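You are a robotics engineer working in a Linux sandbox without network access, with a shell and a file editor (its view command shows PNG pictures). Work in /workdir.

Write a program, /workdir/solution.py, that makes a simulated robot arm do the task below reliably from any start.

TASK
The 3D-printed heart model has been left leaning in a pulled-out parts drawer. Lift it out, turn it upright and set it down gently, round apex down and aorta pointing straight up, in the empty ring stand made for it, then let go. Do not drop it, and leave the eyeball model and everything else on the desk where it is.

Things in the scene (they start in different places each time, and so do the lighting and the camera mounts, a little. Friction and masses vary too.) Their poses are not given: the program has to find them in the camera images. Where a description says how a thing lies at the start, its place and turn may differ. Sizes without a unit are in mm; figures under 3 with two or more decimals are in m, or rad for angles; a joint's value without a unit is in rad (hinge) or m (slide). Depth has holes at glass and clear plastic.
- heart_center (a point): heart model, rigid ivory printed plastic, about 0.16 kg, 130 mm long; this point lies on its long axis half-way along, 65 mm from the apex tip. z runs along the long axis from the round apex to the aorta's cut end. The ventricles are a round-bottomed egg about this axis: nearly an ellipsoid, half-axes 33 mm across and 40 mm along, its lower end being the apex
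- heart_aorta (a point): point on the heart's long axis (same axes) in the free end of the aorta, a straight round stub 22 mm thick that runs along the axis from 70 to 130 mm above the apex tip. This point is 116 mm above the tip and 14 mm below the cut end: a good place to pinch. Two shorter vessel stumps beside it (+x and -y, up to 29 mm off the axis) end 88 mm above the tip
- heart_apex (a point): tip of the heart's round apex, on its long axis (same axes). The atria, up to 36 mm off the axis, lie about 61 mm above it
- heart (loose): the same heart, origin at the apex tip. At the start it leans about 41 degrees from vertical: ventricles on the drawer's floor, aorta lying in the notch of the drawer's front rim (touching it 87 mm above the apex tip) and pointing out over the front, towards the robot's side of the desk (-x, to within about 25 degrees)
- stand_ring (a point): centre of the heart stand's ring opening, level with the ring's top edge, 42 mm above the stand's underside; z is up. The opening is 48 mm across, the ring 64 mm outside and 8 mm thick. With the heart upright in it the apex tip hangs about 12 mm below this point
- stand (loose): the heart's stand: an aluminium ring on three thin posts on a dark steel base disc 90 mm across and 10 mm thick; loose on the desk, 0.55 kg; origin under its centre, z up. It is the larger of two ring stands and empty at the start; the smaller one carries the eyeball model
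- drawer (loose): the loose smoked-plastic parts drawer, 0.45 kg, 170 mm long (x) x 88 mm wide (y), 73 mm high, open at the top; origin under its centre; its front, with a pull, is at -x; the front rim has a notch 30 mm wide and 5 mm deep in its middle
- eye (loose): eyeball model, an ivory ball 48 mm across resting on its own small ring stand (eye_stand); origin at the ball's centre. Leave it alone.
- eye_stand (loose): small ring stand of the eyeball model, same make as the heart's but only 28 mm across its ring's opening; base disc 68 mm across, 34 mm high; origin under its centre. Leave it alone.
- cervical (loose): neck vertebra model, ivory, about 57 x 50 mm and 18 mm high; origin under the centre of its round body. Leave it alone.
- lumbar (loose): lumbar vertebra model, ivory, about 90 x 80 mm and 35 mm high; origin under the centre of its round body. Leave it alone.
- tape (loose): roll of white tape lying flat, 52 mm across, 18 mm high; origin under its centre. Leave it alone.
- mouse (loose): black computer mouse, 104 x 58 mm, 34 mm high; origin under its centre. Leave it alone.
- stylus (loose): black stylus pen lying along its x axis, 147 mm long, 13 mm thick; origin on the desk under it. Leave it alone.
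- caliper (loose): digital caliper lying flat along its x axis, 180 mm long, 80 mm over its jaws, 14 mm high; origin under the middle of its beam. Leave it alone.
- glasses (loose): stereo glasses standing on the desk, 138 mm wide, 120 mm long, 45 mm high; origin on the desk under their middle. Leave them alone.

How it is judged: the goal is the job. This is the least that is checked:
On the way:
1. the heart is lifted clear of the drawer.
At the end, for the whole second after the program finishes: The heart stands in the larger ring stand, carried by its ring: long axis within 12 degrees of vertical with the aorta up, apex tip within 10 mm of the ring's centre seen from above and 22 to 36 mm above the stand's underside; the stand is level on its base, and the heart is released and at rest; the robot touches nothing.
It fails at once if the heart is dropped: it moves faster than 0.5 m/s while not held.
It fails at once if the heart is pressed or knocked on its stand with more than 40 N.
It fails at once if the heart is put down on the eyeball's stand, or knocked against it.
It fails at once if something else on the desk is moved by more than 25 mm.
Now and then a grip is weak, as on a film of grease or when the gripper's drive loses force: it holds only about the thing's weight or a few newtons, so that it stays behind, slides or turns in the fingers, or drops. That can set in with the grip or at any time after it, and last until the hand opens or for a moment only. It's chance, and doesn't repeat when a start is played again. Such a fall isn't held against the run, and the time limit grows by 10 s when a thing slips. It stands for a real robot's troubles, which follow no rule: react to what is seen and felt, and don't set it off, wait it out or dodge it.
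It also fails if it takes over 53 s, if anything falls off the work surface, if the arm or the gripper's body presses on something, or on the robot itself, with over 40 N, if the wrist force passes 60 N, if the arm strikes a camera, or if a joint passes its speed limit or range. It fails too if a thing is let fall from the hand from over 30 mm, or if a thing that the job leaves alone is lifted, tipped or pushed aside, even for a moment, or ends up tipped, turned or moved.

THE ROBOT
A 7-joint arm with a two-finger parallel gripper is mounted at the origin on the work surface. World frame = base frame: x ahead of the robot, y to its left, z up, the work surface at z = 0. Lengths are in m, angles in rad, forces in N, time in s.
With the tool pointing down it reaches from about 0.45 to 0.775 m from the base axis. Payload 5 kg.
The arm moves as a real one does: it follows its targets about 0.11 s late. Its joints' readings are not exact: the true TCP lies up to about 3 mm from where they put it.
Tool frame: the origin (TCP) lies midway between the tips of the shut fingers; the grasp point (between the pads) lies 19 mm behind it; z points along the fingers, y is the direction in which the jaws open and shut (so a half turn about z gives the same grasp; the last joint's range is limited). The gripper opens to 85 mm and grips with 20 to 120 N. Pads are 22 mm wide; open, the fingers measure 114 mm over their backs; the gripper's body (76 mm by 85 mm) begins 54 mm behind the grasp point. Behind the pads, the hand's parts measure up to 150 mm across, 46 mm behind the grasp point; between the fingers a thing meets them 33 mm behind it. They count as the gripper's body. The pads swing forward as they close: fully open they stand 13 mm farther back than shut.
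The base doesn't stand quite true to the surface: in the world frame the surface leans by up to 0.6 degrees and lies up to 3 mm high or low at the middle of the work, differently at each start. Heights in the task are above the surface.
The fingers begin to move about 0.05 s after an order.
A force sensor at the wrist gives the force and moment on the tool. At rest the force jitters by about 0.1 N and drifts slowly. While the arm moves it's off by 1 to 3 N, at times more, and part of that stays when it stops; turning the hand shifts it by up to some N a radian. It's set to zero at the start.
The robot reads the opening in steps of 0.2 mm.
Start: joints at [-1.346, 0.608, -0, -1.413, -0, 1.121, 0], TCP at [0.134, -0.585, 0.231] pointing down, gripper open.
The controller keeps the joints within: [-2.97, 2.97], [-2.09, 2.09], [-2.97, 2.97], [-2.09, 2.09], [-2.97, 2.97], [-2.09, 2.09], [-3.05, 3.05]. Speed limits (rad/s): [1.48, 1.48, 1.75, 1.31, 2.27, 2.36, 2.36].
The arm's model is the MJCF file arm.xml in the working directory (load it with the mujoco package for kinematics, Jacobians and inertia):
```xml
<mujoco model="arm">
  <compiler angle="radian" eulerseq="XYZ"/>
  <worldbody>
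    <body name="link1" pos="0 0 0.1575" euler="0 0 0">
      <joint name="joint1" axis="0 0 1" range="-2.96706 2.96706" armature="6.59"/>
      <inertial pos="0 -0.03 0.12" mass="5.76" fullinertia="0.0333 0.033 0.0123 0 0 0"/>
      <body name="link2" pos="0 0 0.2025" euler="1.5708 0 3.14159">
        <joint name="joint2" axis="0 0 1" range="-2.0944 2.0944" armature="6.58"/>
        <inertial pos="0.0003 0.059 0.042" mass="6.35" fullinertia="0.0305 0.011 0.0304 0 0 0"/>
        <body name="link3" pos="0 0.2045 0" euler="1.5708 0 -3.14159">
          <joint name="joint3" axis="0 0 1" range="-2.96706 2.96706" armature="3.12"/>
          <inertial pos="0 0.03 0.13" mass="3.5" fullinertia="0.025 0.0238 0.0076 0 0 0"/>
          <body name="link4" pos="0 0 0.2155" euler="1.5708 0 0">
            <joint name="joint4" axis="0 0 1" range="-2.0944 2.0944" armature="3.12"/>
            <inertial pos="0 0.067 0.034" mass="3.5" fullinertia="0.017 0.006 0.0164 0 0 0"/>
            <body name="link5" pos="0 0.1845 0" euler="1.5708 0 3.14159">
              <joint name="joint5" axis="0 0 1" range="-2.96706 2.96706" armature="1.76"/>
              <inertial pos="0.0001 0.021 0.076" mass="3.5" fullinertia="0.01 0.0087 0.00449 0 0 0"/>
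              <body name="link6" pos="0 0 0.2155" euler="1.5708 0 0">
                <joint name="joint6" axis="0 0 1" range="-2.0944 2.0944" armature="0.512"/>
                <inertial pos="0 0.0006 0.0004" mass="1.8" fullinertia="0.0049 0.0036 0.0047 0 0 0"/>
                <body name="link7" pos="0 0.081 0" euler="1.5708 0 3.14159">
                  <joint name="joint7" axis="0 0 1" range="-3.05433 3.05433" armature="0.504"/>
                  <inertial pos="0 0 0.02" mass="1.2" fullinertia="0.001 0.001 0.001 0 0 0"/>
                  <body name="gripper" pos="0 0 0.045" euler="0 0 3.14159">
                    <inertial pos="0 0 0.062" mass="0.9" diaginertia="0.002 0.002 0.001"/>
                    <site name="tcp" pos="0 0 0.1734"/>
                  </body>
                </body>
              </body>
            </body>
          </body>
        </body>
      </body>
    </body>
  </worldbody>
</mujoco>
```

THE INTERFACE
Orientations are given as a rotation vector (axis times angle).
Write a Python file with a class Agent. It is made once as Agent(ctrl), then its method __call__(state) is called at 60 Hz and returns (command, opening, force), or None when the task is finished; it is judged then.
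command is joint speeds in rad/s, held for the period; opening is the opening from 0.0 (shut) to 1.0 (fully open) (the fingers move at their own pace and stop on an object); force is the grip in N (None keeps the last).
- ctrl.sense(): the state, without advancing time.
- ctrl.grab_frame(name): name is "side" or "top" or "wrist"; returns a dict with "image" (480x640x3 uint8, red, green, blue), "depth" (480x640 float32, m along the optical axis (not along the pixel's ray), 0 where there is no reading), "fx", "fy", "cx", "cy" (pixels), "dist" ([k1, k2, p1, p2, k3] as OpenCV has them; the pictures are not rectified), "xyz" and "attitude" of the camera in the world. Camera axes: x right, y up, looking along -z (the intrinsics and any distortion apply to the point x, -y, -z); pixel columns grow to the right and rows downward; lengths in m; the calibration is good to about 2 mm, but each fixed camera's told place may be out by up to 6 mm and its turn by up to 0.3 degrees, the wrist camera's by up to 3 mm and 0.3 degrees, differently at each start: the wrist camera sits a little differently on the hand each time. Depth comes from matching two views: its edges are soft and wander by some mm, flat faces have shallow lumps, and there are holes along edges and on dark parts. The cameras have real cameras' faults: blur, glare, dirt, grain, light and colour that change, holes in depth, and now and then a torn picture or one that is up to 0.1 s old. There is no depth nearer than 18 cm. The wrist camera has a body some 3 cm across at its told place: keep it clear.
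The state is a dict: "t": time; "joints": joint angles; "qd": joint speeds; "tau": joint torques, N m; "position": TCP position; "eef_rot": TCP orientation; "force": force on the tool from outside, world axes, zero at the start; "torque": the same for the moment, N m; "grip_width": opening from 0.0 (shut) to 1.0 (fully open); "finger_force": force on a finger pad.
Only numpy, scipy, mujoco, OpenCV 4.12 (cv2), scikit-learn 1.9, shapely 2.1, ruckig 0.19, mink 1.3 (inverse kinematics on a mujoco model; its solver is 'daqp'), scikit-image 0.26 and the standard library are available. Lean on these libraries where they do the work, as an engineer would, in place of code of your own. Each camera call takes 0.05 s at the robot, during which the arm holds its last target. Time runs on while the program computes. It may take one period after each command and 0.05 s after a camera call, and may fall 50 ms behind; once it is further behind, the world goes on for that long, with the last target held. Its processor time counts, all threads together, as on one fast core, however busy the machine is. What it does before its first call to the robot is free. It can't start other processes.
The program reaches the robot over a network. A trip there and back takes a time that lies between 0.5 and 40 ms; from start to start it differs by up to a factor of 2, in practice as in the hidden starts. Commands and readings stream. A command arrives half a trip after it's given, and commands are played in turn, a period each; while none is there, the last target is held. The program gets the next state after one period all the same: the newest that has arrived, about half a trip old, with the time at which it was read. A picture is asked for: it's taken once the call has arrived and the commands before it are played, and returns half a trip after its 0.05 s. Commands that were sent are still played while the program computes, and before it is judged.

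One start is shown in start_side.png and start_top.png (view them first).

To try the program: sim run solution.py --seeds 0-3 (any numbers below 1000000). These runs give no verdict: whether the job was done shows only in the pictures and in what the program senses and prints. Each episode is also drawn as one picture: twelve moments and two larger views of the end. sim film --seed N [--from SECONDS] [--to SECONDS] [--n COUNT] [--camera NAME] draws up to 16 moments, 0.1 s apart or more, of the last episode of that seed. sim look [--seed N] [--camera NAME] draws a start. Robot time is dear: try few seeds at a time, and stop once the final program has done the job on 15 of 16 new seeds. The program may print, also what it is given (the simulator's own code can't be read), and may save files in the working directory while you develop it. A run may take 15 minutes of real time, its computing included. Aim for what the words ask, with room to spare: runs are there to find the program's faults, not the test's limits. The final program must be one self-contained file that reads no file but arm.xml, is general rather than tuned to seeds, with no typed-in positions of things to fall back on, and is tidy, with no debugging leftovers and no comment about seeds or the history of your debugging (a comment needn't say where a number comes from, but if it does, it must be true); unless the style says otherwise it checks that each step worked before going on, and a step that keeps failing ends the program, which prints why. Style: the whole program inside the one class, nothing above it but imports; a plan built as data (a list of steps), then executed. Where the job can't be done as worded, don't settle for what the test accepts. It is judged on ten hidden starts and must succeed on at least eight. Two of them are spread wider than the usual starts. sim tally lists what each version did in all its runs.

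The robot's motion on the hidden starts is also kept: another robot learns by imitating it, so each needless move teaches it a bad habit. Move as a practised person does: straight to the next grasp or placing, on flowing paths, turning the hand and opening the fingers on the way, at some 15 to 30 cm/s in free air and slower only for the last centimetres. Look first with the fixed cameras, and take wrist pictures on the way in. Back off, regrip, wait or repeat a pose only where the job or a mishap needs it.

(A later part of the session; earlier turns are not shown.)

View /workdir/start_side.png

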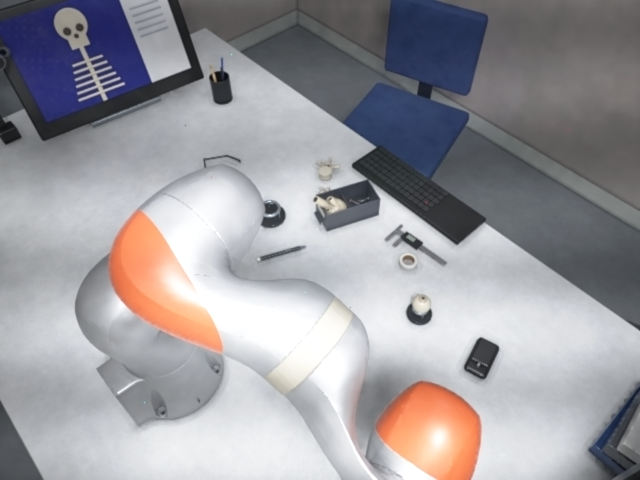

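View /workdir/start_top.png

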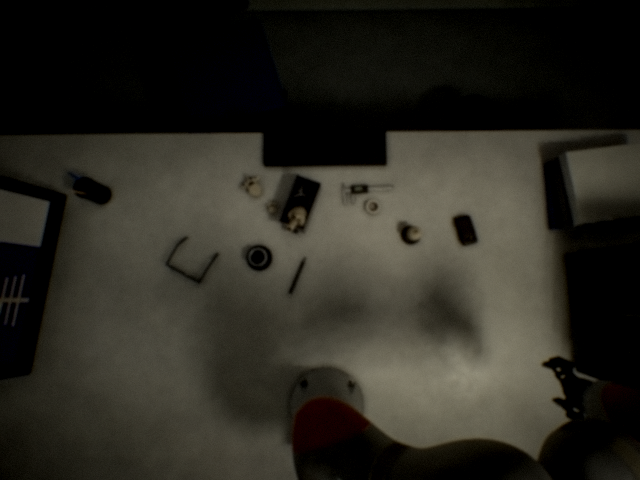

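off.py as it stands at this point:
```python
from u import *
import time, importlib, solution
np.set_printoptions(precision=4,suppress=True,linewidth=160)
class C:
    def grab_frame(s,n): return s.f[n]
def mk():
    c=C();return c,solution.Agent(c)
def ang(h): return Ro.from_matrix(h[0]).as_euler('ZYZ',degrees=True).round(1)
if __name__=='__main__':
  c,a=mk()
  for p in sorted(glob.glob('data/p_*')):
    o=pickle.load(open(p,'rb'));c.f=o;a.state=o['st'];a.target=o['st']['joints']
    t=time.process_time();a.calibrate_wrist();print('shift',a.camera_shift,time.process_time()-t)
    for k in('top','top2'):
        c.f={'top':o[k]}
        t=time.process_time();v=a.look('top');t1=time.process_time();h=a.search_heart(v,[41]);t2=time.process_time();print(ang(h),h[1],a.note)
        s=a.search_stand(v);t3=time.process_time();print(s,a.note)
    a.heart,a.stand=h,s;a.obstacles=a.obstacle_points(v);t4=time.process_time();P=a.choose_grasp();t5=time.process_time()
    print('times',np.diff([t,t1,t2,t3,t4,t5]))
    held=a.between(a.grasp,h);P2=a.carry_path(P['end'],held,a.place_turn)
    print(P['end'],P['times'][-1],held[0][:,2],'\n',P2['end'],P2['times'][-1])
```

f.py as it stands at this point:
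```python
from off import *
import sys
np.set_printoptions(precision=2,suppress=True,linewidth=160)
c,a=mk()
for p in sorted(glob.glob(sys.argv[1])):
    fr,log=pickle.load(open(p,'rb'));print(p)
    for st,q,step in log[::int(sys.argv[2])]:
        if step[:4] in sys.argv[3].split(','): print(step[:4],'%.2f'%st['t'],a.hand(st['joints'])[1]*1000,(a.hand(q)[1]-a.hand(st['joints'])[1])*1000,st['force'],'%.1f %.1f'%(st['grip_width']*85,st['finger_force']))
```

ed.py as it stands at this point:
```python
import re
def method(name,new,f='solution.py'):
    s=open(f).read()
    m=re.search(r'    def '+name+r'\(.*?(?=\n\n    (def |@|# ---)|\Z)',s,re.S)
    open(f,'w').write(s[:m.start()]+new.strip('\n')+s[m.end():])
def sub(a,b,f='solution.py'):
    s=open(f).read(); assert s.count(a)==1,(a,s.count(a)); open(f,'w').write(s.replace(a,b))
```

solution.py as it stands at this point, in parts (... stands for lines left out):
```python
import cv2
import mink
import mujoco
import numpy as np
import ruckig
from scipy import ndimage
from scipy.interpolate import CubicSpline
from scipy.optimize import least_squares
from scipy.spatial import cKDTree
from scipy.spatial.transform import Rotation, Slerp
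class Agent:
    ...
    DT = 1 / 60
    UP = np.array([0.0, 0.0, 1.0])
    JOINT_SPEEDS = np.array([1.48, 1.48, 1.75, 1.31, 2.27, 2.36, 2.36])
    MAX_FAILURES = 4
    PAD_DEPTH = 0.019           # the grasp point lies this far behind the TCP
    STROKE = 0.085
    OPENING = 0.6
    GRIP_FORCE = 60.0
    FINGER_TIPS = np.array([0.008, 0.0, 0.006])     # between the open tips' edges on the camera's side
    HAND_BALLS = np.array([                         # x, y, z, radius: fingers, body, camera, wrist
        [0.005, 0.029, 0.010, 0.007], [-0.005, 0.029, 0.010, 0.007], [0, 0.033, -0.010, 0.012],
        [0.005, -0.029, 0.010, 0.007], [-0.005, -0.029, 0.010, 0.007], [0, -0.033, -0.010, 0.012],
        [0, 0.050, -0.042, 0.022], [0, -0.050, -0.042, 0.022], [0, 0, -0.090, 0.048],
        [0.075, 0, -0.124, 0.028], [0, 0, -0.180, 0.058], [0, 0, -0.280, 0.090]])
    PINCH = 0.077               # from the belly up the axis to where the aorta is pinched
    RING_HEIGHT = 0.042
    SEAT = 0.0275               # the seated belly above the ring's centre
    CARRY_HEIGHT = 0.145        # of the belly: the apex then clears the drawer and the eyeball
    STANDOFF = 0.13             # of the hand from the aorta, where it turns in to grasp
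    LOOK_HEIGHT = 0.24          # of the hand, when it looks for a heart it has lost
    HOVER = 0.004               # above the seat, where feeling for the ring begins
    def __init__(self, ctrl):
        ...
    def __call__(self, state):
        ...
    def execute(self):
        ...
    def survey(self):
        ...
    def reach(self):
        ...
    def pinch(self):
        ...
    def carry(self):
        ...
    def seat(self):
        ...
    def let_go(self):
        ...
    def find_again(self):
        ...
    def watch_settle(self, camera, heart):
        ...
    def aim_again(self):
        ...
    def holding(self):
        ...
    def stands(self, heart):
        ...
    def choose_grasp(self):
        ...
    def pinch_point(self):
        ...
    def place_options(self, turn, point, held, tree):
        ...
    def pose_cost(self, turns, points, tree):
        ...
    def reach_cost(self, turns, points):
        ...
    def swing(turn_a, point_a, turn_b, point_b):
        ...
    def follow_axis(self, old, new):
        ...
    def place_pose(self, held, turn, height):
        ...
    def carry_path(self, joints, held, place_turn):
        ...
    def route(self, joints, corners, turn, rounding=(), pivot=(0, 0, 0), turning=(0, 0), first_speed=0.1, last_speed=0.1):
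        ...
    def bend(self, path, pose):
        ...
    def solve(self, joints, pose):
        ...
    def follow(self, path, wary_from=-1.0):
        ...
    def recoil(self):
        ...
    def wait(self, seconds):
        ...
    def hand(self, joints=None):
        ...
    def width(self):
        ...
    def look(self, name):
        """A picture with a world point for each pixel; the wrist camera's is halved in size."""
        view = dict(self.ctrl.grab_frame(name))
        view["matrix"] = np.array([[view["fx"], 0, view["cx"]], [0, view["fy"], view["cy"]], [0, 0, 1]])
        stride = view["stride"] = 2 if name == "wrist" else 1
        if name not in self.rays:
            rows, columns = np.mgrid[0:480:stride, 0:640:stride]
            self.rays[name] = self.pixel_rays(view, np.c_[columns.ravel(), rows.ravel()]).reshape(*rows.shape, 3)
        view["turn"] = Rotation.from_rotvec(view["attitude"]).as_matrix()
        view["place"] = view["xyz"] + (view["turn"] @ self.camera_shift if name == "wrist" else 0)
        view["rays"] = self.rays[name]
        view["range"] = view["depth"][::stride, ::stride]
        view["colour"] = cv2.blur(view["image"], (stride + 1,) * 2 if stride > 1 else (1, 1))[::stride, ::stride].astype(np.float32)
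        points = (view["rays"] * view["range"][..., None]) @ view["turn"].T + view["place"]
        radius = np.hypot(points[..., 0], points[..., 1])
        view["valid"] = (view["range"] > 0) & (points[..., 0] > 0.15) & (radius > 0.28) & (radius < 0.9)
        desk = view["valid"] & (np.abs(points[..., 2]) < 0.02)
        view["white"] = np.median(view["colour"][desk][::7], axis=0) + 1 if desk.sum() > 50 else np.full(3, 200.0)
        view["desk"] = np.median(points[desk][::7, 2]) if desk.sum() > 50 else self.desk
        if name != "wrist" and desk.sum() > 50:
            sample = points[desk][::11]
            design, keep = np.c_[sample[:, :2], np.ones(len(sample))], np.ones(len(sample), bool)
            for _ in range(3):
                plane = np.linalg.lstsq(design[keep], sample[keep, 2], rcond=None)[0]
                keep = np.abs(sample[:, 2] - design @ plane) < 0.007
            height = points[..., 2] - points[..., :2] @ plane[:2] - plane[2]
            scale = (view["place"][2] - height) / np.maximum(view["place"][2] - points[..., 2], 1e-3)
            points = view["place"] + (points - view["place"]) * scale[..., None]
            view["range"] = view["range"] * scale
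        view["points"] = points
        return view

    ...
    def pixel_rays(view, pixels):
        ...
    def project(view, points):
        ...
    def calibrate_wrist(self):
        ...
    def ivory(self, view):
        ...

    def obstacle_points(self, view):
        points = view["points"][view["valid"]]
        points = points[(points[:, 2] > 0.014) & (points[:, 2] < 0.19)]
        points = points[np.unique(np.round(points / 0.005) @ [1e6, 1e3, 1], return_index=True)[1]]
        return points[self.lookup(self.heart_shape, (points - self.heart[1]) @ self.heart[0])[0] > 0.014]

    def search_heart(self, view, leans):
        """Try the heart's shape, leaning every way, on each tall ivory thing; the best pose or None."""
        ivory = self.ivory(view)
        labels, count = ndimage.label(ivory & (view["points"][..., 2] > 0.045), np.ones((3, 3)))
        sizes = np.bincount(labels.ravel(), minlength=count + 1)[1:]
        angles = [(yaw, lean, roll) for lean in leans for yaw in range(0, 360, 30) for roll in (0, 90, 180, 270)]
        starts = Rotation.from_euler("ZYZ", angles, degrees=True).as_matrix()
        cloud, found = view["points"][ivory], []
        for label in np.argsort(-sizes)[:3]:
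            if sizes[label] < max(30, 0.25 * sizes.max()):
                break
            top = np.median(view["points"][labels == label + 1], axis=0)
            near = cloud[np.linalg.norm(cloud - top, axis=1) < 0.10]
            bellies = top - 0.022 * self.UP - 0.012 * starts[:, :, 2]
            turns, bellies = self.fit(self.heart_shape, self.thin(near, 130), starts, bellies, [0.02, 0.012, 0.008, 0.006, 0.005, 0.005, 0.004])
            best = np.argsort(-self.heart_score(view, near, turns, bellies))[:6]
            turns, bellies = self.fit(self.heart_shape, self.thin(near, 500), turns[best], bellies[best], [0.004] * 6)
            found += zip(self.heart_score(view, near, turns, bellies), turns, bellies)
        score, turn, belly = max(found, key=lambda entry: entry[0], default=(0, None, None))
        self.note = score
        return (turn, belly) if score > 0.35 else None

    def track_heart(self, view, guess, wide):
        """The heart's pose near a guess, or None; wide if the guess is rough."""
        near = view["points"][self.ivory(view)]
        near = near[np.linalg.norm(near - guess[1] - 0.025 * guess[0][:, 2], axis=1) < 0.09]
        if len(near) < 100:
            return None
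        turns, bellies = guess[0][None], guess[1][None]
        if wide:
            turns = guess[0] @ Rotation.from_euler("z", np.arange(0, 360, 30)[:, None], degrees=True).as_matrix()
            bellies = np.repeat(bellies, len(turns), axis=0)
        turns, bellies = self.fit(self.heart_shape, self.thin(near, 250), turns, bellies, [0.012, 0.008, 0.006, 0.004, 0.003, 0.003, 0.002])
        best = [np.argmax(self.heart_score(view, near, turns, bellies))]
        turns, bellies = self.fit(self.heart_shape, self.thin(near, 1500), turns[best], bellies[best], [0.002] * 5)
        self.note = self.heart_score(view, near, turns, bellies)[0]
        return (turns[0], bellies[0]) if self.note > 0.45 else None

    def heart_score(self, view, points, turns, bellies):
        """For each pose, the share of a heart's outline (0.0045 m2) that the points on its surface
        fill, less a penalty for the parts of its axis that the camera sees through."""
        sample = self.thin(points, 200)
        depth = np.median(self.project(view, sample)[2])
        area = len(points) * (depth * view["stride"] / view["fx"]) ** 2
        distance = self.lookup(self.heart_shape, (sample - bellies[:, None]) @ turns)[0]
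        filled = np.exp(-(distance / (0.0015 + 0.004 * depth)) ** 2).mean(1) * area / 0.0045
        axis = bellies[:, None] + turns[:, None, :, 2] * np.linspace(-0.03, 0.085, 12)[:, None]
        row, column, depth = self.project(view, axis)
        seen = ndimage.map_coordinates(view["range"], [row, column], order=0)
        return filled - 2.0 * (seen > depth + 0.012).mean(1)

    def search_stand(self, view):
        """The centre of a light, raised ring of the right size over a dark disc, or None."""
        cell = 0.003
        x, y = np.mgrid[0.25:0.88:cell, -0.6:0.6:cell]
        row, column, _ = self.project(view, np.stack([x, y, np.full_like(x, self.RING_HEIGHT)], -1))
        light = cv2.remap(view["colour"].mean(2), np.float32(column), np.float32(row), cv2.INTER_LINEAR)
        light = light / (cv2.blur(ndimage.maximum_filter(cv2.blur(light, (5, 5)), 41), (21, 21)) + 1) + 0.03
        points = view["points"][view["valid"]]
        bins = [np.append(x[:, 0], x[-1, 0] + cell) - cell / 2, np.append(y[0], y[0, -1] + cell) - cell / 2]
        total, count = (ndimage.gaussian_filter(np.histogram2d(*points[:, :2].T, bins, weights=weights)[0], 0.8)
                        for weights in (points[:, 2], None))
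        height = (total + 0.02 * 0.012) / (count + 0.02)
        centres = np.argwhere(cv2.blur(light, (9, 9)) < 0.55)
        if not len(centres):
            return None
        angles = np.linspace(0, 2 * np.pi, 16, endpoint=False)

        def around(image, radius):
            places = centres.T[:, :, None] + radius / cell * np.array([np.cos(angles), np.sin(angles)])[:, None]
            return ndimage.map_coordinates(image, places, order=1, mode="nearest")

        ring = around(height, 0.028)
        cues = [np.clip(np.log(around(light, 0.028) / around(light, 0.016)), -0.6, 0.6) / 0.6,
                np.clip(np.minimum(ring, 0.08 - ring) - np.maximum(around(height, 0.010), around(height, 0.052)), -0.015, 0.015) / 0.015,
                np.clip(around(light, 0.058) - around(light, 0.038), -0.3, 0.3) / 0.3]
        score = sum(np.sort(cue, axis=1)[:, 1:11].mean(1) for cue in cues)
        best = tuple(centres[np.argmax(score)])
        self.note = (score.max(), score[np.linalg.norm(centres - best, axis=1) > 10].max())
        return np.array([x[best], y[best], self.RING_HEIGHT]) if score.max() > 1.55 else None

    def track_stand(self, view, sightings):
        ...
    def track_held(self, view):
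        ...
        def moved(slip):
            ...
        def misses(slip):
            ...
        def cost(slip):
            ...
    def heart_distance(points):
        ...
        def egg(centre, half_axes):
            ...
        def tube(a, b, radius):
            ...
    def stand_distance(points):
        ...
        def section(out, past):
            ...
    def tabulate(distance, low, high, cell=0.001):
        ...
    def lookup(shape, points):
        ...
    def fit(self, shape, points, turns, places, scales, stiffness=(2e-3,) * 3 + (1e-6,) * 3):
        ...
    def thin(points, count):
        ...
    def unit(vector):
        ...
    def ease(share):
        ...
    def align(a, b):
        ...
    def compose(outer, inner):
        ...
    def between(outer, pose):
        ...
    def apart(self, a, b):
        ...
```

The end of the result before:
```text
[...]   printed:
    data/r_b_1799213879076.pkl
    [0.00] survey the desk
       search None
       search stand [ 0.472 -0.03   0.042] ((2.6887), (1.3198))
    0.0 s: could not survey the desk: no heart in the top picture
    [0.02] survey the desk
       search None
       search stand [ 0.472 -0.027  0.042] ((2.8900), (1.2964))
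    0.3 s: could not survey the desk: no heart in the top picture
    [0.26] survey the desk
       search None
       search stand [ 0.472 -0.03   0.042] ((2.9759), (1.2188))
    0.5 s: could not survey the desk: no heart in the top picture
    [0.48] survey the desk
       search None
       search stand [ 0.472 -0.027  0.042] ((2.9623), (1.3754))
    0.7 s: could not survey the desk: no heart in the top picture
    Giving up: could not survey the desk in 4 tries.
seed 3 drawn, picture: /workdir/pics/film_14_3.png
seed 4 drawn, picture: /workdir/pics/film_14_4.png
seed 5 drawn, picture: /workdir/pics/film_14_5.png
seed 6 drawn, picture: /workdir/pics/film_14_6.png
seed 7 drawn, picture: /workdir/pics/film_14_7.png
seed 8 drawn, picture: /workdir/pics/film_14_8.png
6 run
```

```bash
cd /workdir; cat > t3.py <<'E'
from off import *
c,a=mk();rows=[]
def show(p,i,crop=None):
    fr,log=pickle.load(open(glob.glob('data/*'+p+'*')[0],'rb'));f=fr[i];c.f={f['cam']:f};v=a.look(f['cam']);m=a.ivory(v)
    if f['cam']=='top': a.search_heart(v,[41]);print(a.note,v['white'])
    m=cv2.resize(m.astype('u1')*255,(640,480),interpolation=0)
    im=[bgr(f),hm(f),np.dstack([m]*3)]
    if crop: im=[cv2.resize(x[130:310,200:440],(640,480),interpolation=0) for x in im]
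    rows.append(np.hstack(im))
show('879076',1,1);show('847779',2);show('847779',5);show('847990',4)
cv2.imwrite('a.png',np.vstack(rows))
E
python t3.py; python f.py 'data/*847779*' 6 'pinc,carr' | head -20
```

View /workdir/a.png

```text
0.21841335375711213 [39. 39. 30.]
data/r_b_1799213847779.pkl
pinc 6.15 [374.98 330.31  97.02] [ 0.08 -0.02 -0.1 ] [-0.29 -0.42 -0.19] 50.9 0.0
pinc 6.25 [375.05 330.28  96.93] [ 0.01  0.   -0.01] [-0.19 -0.48 -0.25] 43.9 0.0
pinc 6.35 [375.06 330.28  96.92] [ 0.  0. -0.] [-0.2  -0.54 -0.2 ] 29.2 0.0
pinc 6.45 [375.06 330.35  96.95] [-0.01 -0.07 -0.03] [-0.83 -0.23  1.43] 20.4 58.5
carr 6.55 [375.07 330.35  96.96] [-0.01 -0.07  0.07] [-0.9  -0.14  1.39] 20.4 58.5
carr 6.65 [375.07 330.32  97.07] [-0.02 -0.03  1.51] [ 0.05  0.25 -0.89] 20.4 58.4
carr 6.75 [375.01 330.29  98.39] [ 0.04 -0.    5.07] [-0.07 -0.41 -1.73] 20.4 58.1
carr 6.85 [374.98 330.27 102.66] [0.07 0.01 9.82] [ 1.12  0.3  -3.19] 20.4 60.0
carr 6.95 [375.02 330.22 110.77] [ 0.04  0.05 13.48] [ 0.44 -0.05 -2.78] 20.3 58.6
carr 7.05 [375.06 330.23 121.89] [-0.03  0.06 16.1 ] [ 0.18 -0.31 -1.73] 20.3 58.6
carr 7.15 [375.08 330.24 135.21] [ 0.03  0.   18.72] [-1.16 -0.3  -1.65] 20.3 58.7
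carr 7.25 [375.13 330.22 150.68] [ 0.11 -0.09 20.93] [-0.08 -1.03 -1.14] 20.3 58.7
carr 7.35 [375.54 329.98 167.85] [ 5.1  -4.15 19.35] [-1.35  0.34 -0.79] 20.3 58.7
carr 7.45 [379.95 326.58 183.61] [11.48 -9.7  13.17] [-1.49 -0.16  0.01] 20.3 58.7
carr 7.55 [389.68 318.54 194.45] [ 17.55 -15.55   7.79] [-2.64  0.41  0.02] 20.3 58.7
carr 7.65 [404.29 305.81 200.82] [ 21.31 -20.21   3.48] [-1.16  0.35 -0.55] 20.3 58.7
carr 7.75 [421.94 289.27 203.71] [ 22.35 -22.95   1.79] [-0.74  0.67 -1.53] 20.3 58.7
carr 7.85 [440.44 270.43 205.12] [ 21.94 -24.51   1.79] [-0.34 -0.74 -1.72] 20.3 58.8
carr 7.95 [458.65 250.28 206.57] [ 21.08 -25.81   1.88] [ 0.26  0.14 -1.5 ] 20.3 58.9
```

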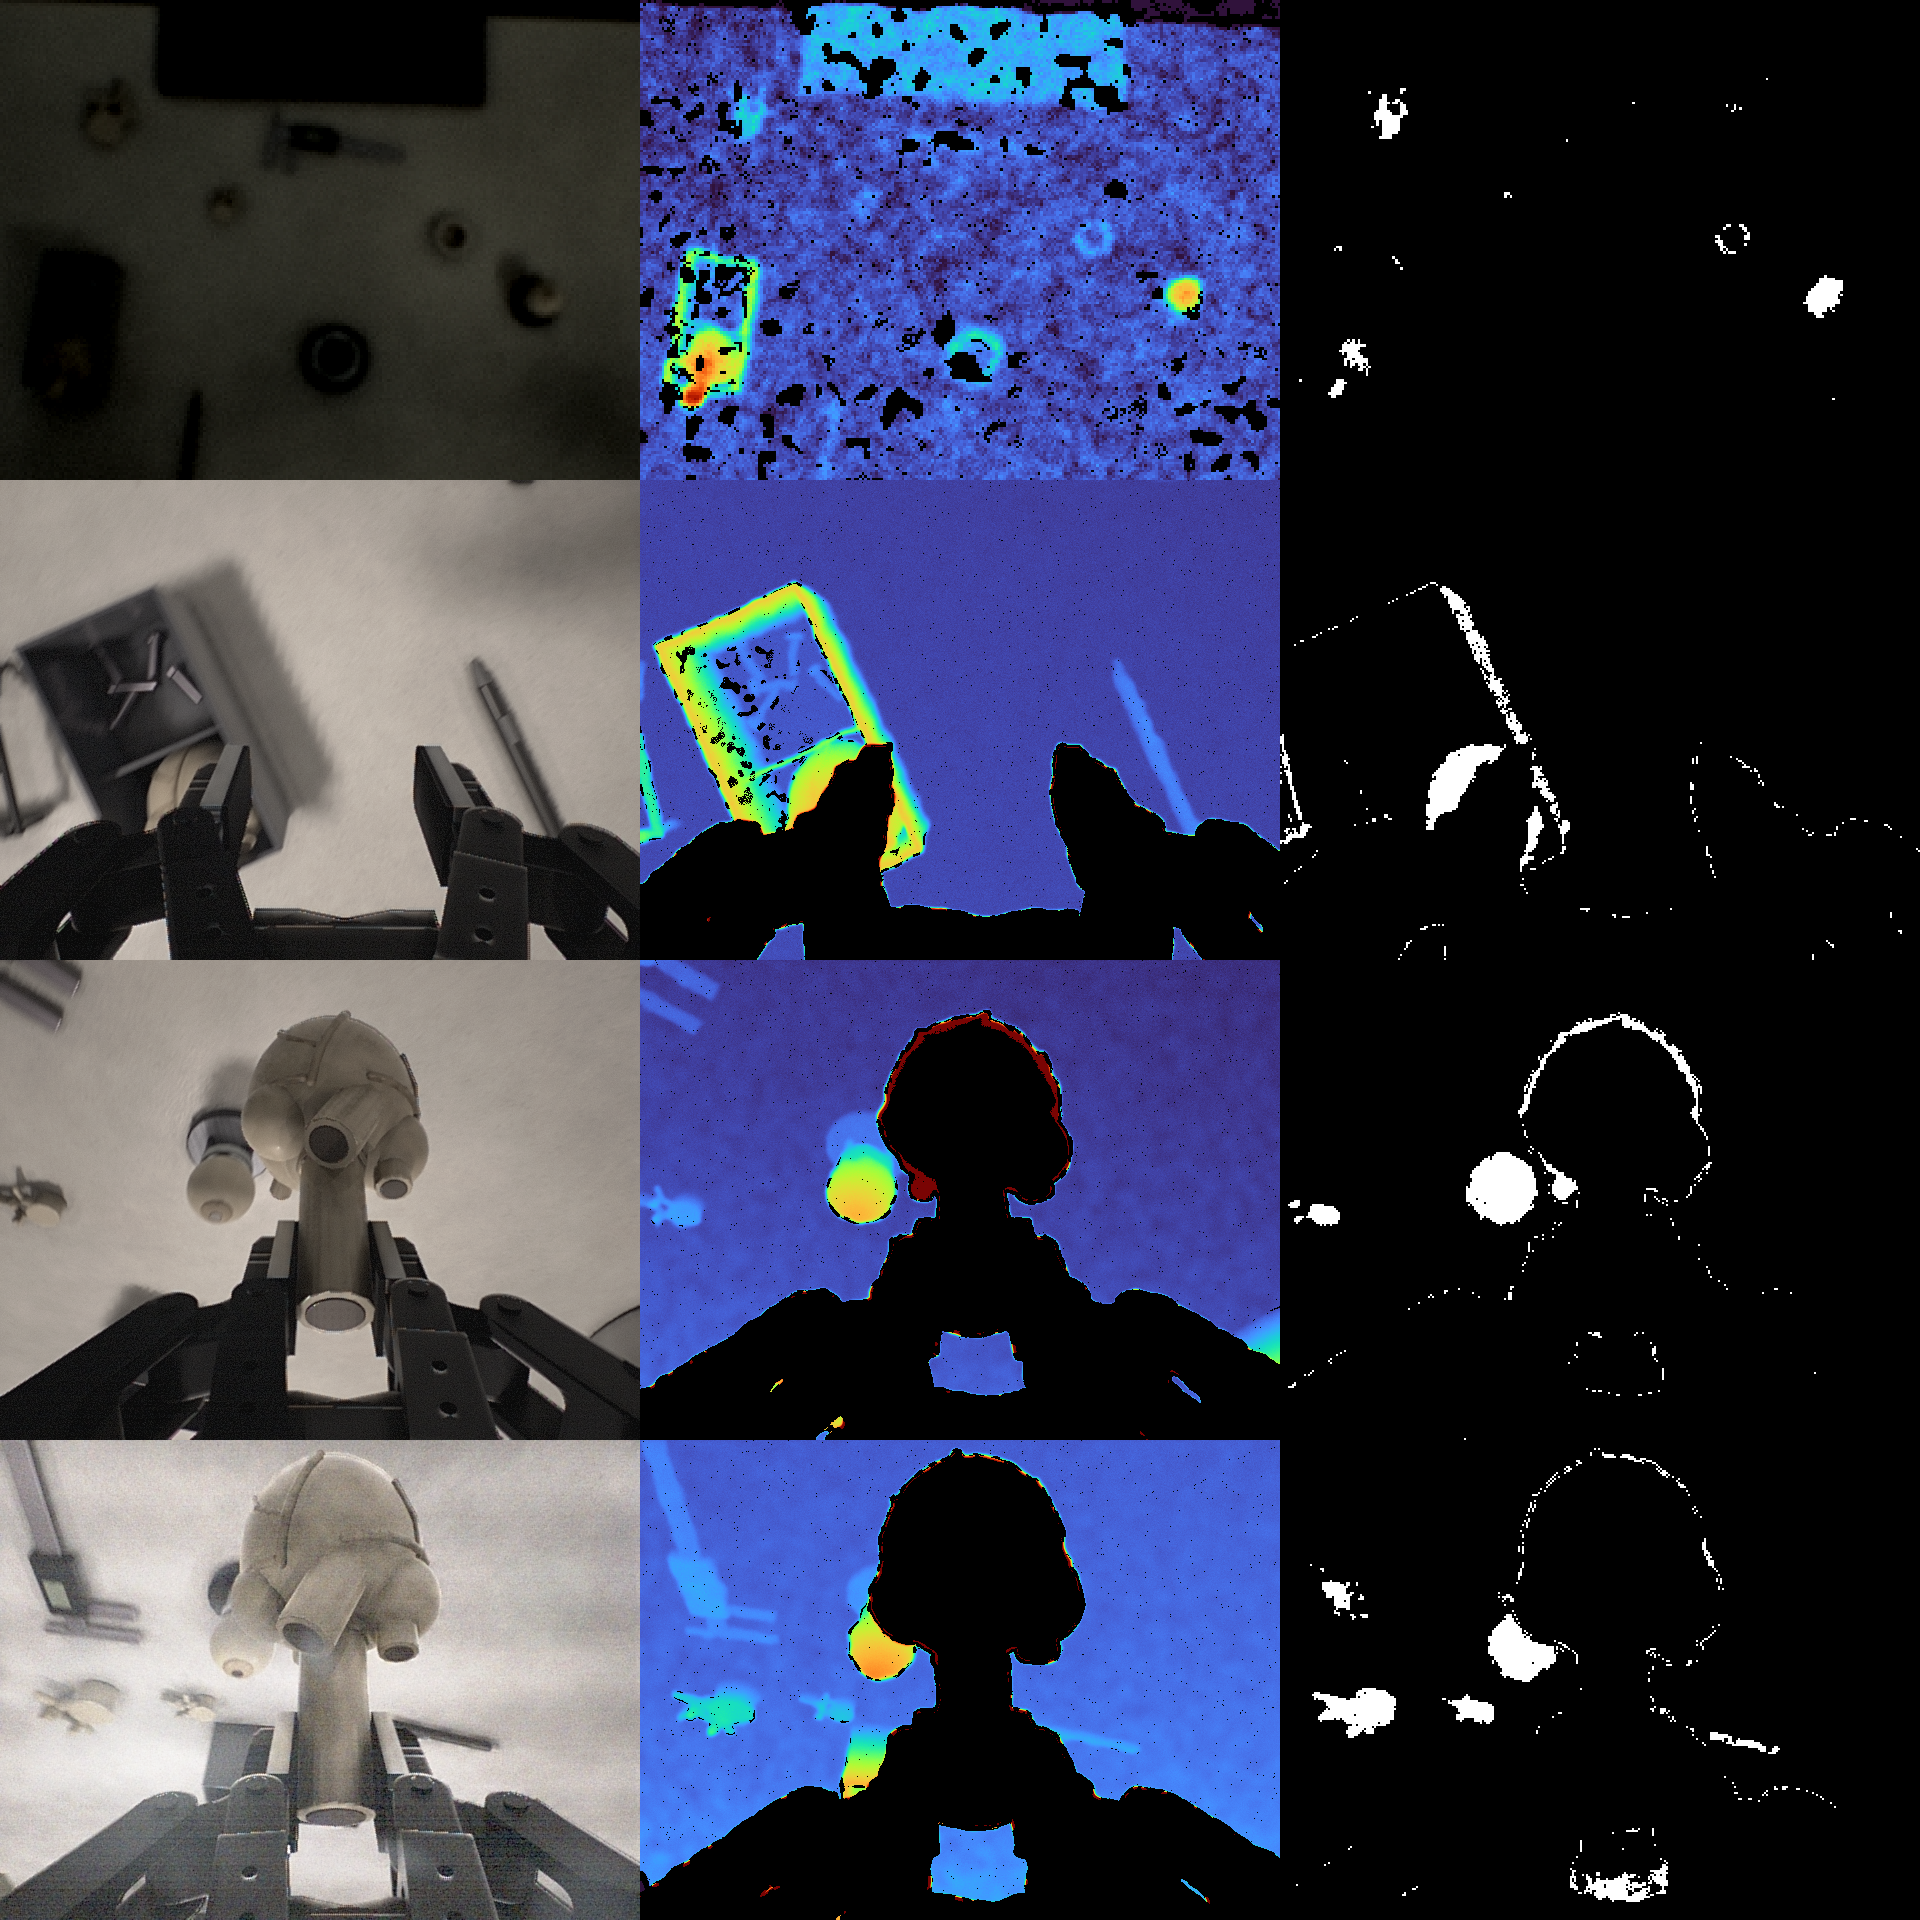

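```bash
cd /workdir; cat > e3.py <<'E'
from ed import *
s=open('solution.py').read()
import re
s=re.sub(r'    def ivory\(.*?(?=    def obstacle_points)','',s,flags=re.S)
s=re.sub(r'        view\["colour"\] = .*\n','',s)
s=re.sub(r'        view\["white"\] = .*\n','',s)
s=s.replace('view["colour"].mean(2)','view["image"].mean(2, dtype=np.float32)')
s=s.replace('''        view["points"] = points
''','''        view["points"] = points
        view["raised"] = view["valid"] & (points[..., 2] > 0.015) & (points[..., 2] < 0.19)
''')
s=s.replace('''        points = view["points"][view["valid"]]
        points = points[(points[:, 2] > 0.014) & (points[:, 2] < 0.19)]
''','''        points = view["points"][view["raised"]]
''')
open('solution.py','w').write(s)
method('search_heart','''
    def search_heart(self, view, leans):
        """Try the heart's shape, leaning every way, on each tall and bulky thing; the best pose or None."""
        points, raised = view["points"], view["raised"]
        if not raised.any():
            return None
        pixel = np.median(view["range"][raised]) * view["stride"] / view["fx"]
        disc = cv2.getStructuringElement(cv2.MORPH_ELLIPSE, (2 * int(0.016 / pixel) + 1,) * 2)
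        tall = cv2.morphologyEx(np.uint8(raised & (points[..., 2] > 0.045)), cv2.MORPH_CLOSE, np.ones((3, 3)))
        gaps = ndimage.binary_fill_holes(tall) & (view["range"] == 0)
        room = cv2.distanceTransform(tall | gaps, cv2.DIST_L2, 3) * pixel
        room = cv2.GaussianBlur(room, (0, 0), 0.004 / pixel) * raised
        angles = [(yaw, lean, roll) for lean in leans for yaw in range(0, 360, 30) for roll in (0, 90, 180, 270)]
        starts = Rotation.from_euler("ZYZ", angles, degrees=True).as_matrix()
        cloud, found = points[raised], []
        for _ in range(4):
            peak = np.unravel_index(np.argmax(room), room.shape)
            if room[peak] < 0.011:
                break
            top = points[peak]
            room[np.linalg.norm(points - top, axis=2) < 0.035] = 0
            near = cloud[np.linalg.norm(cloud - top, axis=1) < 0.10]
            bellies = top + 0.03 * self.unit(top - view["place"]) - 0.01 * starts[:, :, 2]
            turns, bellies = self.fit(self.heart_shape, self.thin(near, 180), starts, bellies, [0.012, 0.01, 0.008, 0.006, 0.005, 0.005, 0.004])
            best = np.argsort(-self.heart_score(view, near, turns, bellies))[:8]
            turns, bellies = self.fit(self.heart_shape, self.thin(near, 700), turns[best], bellies[best], [0.004] * 6)
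            found += zip(self.heart_score(view, near, turns, bellies), turns, bellies)
        score, turn, belly = max(found, key=lambda entry: entry[0], default=(0, None, None))
        self.note = [(round(e[0], 2), e[2].round(2)) for e in sorted(found, key=lambda e: -e[0]) if e[2] is belly or np.linalg.norm(e[2] - belly) > .02][:2]
        return (turn, belly) if score > 0.45 else None
''')
sub('''        disc = cv2.getStructuringElement(cv2.MORPH_ELLIPSE, (2 * int(0.016 / pixel) + 1,) * 2)
''','')
sub('''        near = view["points"][self.ivory(view)]
        near = near[np.linalg.norm(near - guess[1] - 0.025 * guess[0][:, 2], axis=1) < 0.09]
''','''        near = view["points"][view["raised"]]
        near = near[self.lookup(self.heart_shape, (near - guess[1]) @ guess[0])[0] < 0.025]
''')
sub('self.thin(near, 250)','self.thin(near, 350)')
sub('sample = self.thin(points, 200)','sample = self.thin(points, 400)')
E
cp solution.py sol_v1.py; python e3.py; cat > t4.py <<'E'
from off import *
import sys
c,a=mk();rng=np.random.default_rng(0);G=[]
for p in sorted(glob.glob('data/r_*')):
    fr,log=pickle.load(open(p,'rb'));a.camera_shift=fr[-1]['shift']
    true=[f['heart'] for f in fr if f['step'][:4]=='carr'];true=true[0] if true else None
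    for f in fr:
        c.f={f['cam']:f}
        if f['cam']=='top':
            v=a.look('top');t=time.process_time();h=a.search_heart(v,[41]);print(p[-10:],'top',h and ang(h),h and true and round(a.apart(h,true)*1000),a.note,round(time.process_time()-t,3))
            h=a.search_heart(v,[5,41,70,98]);print('        any',h and ang(h),h and true and round(a.apart(h,true)*1000),a.note)
        elif f['step'][:4]=='reac':
            v=a.look('wrist');e=[];t=time.process_time()
            for k in range(12):
                d=rng.normal(size=3);d*=.016/np.linalg.norm(d)
                g=(Ro.from_rotvec(rng.normal(size=3)*.12).as_matrix()@true[0]@Ro.from_euler('z',rng.uniform(0,6)).as_matrix(),true[1]+d)
                h=a.track_heart(v,g,True);e.append(-1 if h is None else round(a.apart(h,true)*1000,1))
            print('   ',np.array(e),round(a.note,2),round((time.process_time()-t)/12,3));t=time.process_time()
            h=a.search_heart(v,[5,41,70,98]);print('        any',h and round(a.apart(h,true)*1000),a.note,round(time.process_time()-t,3))
            ax=true[0][:,2]*[1,1,0];ax/=np.linalg.norm(ax);P=v['points'][v['raised']]-true[1];L=np.c_[P@ax,P@np.cross([0,0,1],ax),P[:,2]]
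    if true: G.append(L)
im=np.zeros((1000,2000,3),'u1')
for k,L in enumerate(G[:8]):
    L=L[(abs(L[:,:2])<.08).all(1)];L=L[np.argsort(L[:,2])];col=cv2.applyColorMap(np.clip((L[:,2]+.02)/.08*255,0,255).astype('u1')[:,None],cv2.COLORMAP_TURBO)[:,0]
    for q,cc in zip(L,col): cv2.circle(im,(int(250+500*(k%4)+q[0]*3000),int(250+500*(k//4)+q[1]*3000)),2,cc.tolist(),-1)
    for x in(-36.2,36.2): cv2.line(im,(int(250+500*(k%4)+x*3),500*(k//4)+20),(int(250+500*(k%4)+x*3),500*(k//4)+480),(255,255,255),1)
cv2.imwrite('a.png',im)
E
OMP_NUM_THREADS=1 python t4.py | sed 's/np.float64//g;s/array//g'
```

View /workdir/a.png

```text
592460.pkl top [12.8 83.5 58.3] 1051 [((0.98), ([ 0.18, -0.84,  0.05])), ((0.81), ([ 0.2 , -0.84,  0.05]))] 0.147
        any [14.1 85.  60.2] 1050 [((1.06), ([ 0.18, -0.84,  0.05])), ((0.79), ([0.61, 0.12, 0.03]))]
    [ 0.7  0.8  0.7 18.   0.8 18.9 -1.   0.6  0.7  0.8  0.8  0.7] 0.92 0.011
        any 1 [((0.93), ([0.61, 0.11, 0.04]))] 0.137
    [ 0.2 -1.   0.3  0.3  0.5  0.2  0.3 -1.   0.9  0.2  0.2  0.1] 0.79 0.01
        any 1 [((0.83), ([0.61, 0.11, 0.04]))] 0.069
592481.pkl top [166.4  65.8  58.8] 684 [((1.11), ([ 0.24, -0.85,  0.04])), ((1.03), ([ 0.21, -0.85,  0.04]))] 0.133
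        any [ 172.7   76.6 -141.3] 690 [((1.14), ([ 0.24, -0.85,  0.04])), ((1.12), ([ 0.22, -0.85,  0.04]))]
    [ 9.6  0.4  2.8 11.1  0.6  8.3  0.7  0.6  0.8  0.6  0.6  0.5] 1.04 0.01
        any 1 [((1.02), ([ 0.58, -0.28,  0.04]))] 0.072
    [20.2  0.1  0.4  0.1  0.2  1.1  1.1  0.1  1.2  0.1  0.2  0.1] 0.94 0.01
        any 0 [((0.98), ([ 0.58, -0.28,  0.04]))] 0.069
847766.pkl top [-158.3   43.   -90. ] 12 [((0.86), ([ 0.56, -0.03,  0.04])), ((0.78), ([ 0.21, -0.86,  0.04]))] 0.127
        any [-159.9   43.6  -92.1] 11 [((0.86), ([ 0.56, -0.03,  0.04])), ((0.83), ([ 0.2 , -0.86,  0.05]))]
    [ 0.5  0.5 11.6 -1.   0.5  0.5  1.7  0.5  6.2 -1.   0.8  0.5] 0.91 0.01
        any 1 [((0.94), ([ 0.56, -0.01,  0.04])), ((0.26), ([ 0.59, -0.36,  0.04]))] 0.261
    [ 0.2  0.2  0.1 17.1 -1.   0.2  7.5  0.1  0.   0.1  0.1  0.1] 0.88 0.01
        any 1 [((0.92), ([ 0.56, -0.01,  0.04]))] 0.068
847779.pkl top [  9.   74.8 -36.2] 1195 [((1.24), ([ 0.2 , -0.84,  0.04])), ((1.07), ([ 0.17, -0.85,  0.04]))] 0.132
        any [  9.   74.8 -36.2] 1195 [((1.24), ([ 0.2 , -0.84,  0.04])), ((1.16), ([ 0.18, -0.84,  0.05]))]
    [-1 -1 -1 -1 -1 -1 -1 -1 -1 -1 -1 -1] -0.06 0.01
        any None [] 0.003
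    [ 0.5  0.4  0.6  0.5  0.6  0.4  0.6  0.5  0.6 -1.   0.4  0.5] 0.85 0.009
        any 0 [((0.86), ([0.43, 0.33, 0.04]))] 0.071
    [ 0.2  0.2 -1.   0.1  0.1  0.2  0.2  0.2  0.1  0.2  0.1  0.2] 0.88 0.012
        any 0 [((0.88), ([0.43, 0.33, 0.04]))] 0.075
847876.pkl top [164.4  42.6 172.9] 6 [((1.03), ([ 0.5 , -0.31,  0.04])), ((0.81), ([ 0.32, -0.86,  0.04]))] 0.138
        any [164.9  43.  172.6] 6 [((1.03), ([ 0.5 , -0.31,  0.04])), ((0.81), ([ 0.32, -0.86,  0.04]))]
    [17.4  1.4  1.4  1.6  1.4  1.3  1.4  1.3  1.3  1.6  1.1 19.1] 0.52 0.011
        any 1 [((0.98), ([ 0.5 , -0.31,  0.04]))] 0.145
    [ 0.2 -1.   0.3  0.2  1.   0.   0.1  0.1  0.1  0.2  0.2  0.2] 0.9 0.01
        any 1 [((0.91), ([ 0.5 , -0.31,  0.04]))] 0.071
847990.pkl top [-166.8   44.5 -170.7] 10 [((0.93), ([0.47, 0.23, 0.04])), ((0.58), ([ 0.18, -0.87,  0.05]))] 0.127
        any [-166.8   44.5 -170.7] 10 [((0.93), ([0.47, 0.23, 0.04])), ((0.63), ([ 0.18, -0.87,  0.05]))]
    [ 1.1  1.1  1.3 -1.   1.1  1.1  1.1  1.  10.4  1.2 -1.   9. ] 0.74 0.011
        any 1 [((1.04), ([0.47, 0.24, 0.04])), ((0.31), ([0.52, 0.32, 0.04]))] 0.277
    [0.2 0.3 0.2 0.2 0.1 0.2 0.1 0.5 0.2 0.2 0.2 0.3] 0.92 0.01
        any 1 [((0.96), ([0.47, 0.24, 0.04]))] 0.069
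878852.pkl top [165.3  46.1 174.1] 8 [((0.95), ([0.58, 0.1 , 0.04])), ((0.19), ([0.54, 0.31, 0.04]))] 0.123
        any [166.5  46.  176.4] 8 [((0.96), ([0.58, 0.1 , 0.04])), ((0.19), ([0.54, 0.31, 0.04]))]
    [-1.  -1.  -1.   1.3  1.2 -1.   2.1  1.3  1.1 25.8  1.1 -1. ] 0.14 0.011
        any 1 [((0.87), ([0.57, 0.11, 0.04])), ((0.29), ([0.66, 0.17, 0.04]))] 0.211
    [ 0.3  0.2  0.2  7.5  0.3  0.2  0.3  0.1  0.1  0.5 -1.   0.4] 0.77 0.01
        any 0 [((0.8), ([0.57, 0.11, 0.04]))] 0.073
879076.pkl top [ 9.7 76.  25.3] None [((1.18), ([ 0.2 , -0.86,  0.04])), ((1.11), ([ 0.17, -0.86,  0.04]))] 0.129
        any [  7.3  79.  151.2] None [((1.27), ([ 0.18, -0.86,  0.04])), ((0.88), ([0.46, 0.31, 0.04]))]
879076.pkl top [   8.8   69.6 -133. ] None [((0.85), ([ 0.17, -0.86,  0.04])), ((0.82), ([0.46, 0.3 , 0.04]))] 0.126
        any [ 13.7  94.2 -57.8] None [((0.92), ([ 0.18, -0.86,  0.04])), ((0.82), ([0.46, 0.3 , 0.04]))]
879076.pkl top [  8.7  73.2 114.6] None [((1.01), ([ 0.21, -0.86,  0.04])), ((0.9), ([0.46, 0.3 , 0.04]))] 0.141
        any [  8.9  75.6 115.7] None [((1.02), ([ 0.21, -0.86,  0.04])), ((0.91), ([ 0.29, -0.86,  0.04]))]
879076.pkl top [ 7.2 80.9 32. ] None [((0.94), ([ 0.2 , -0.86,  0.05])), ((0.86), ([0.46, 0.31, 0.04]))] 0.124
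        any [ 7.2 80.9 32. ] None [((0.94), ([ 0.2 , -0.86,  0.05])), ((0.86), ([0.46, 0.31, 0.04]))]
```

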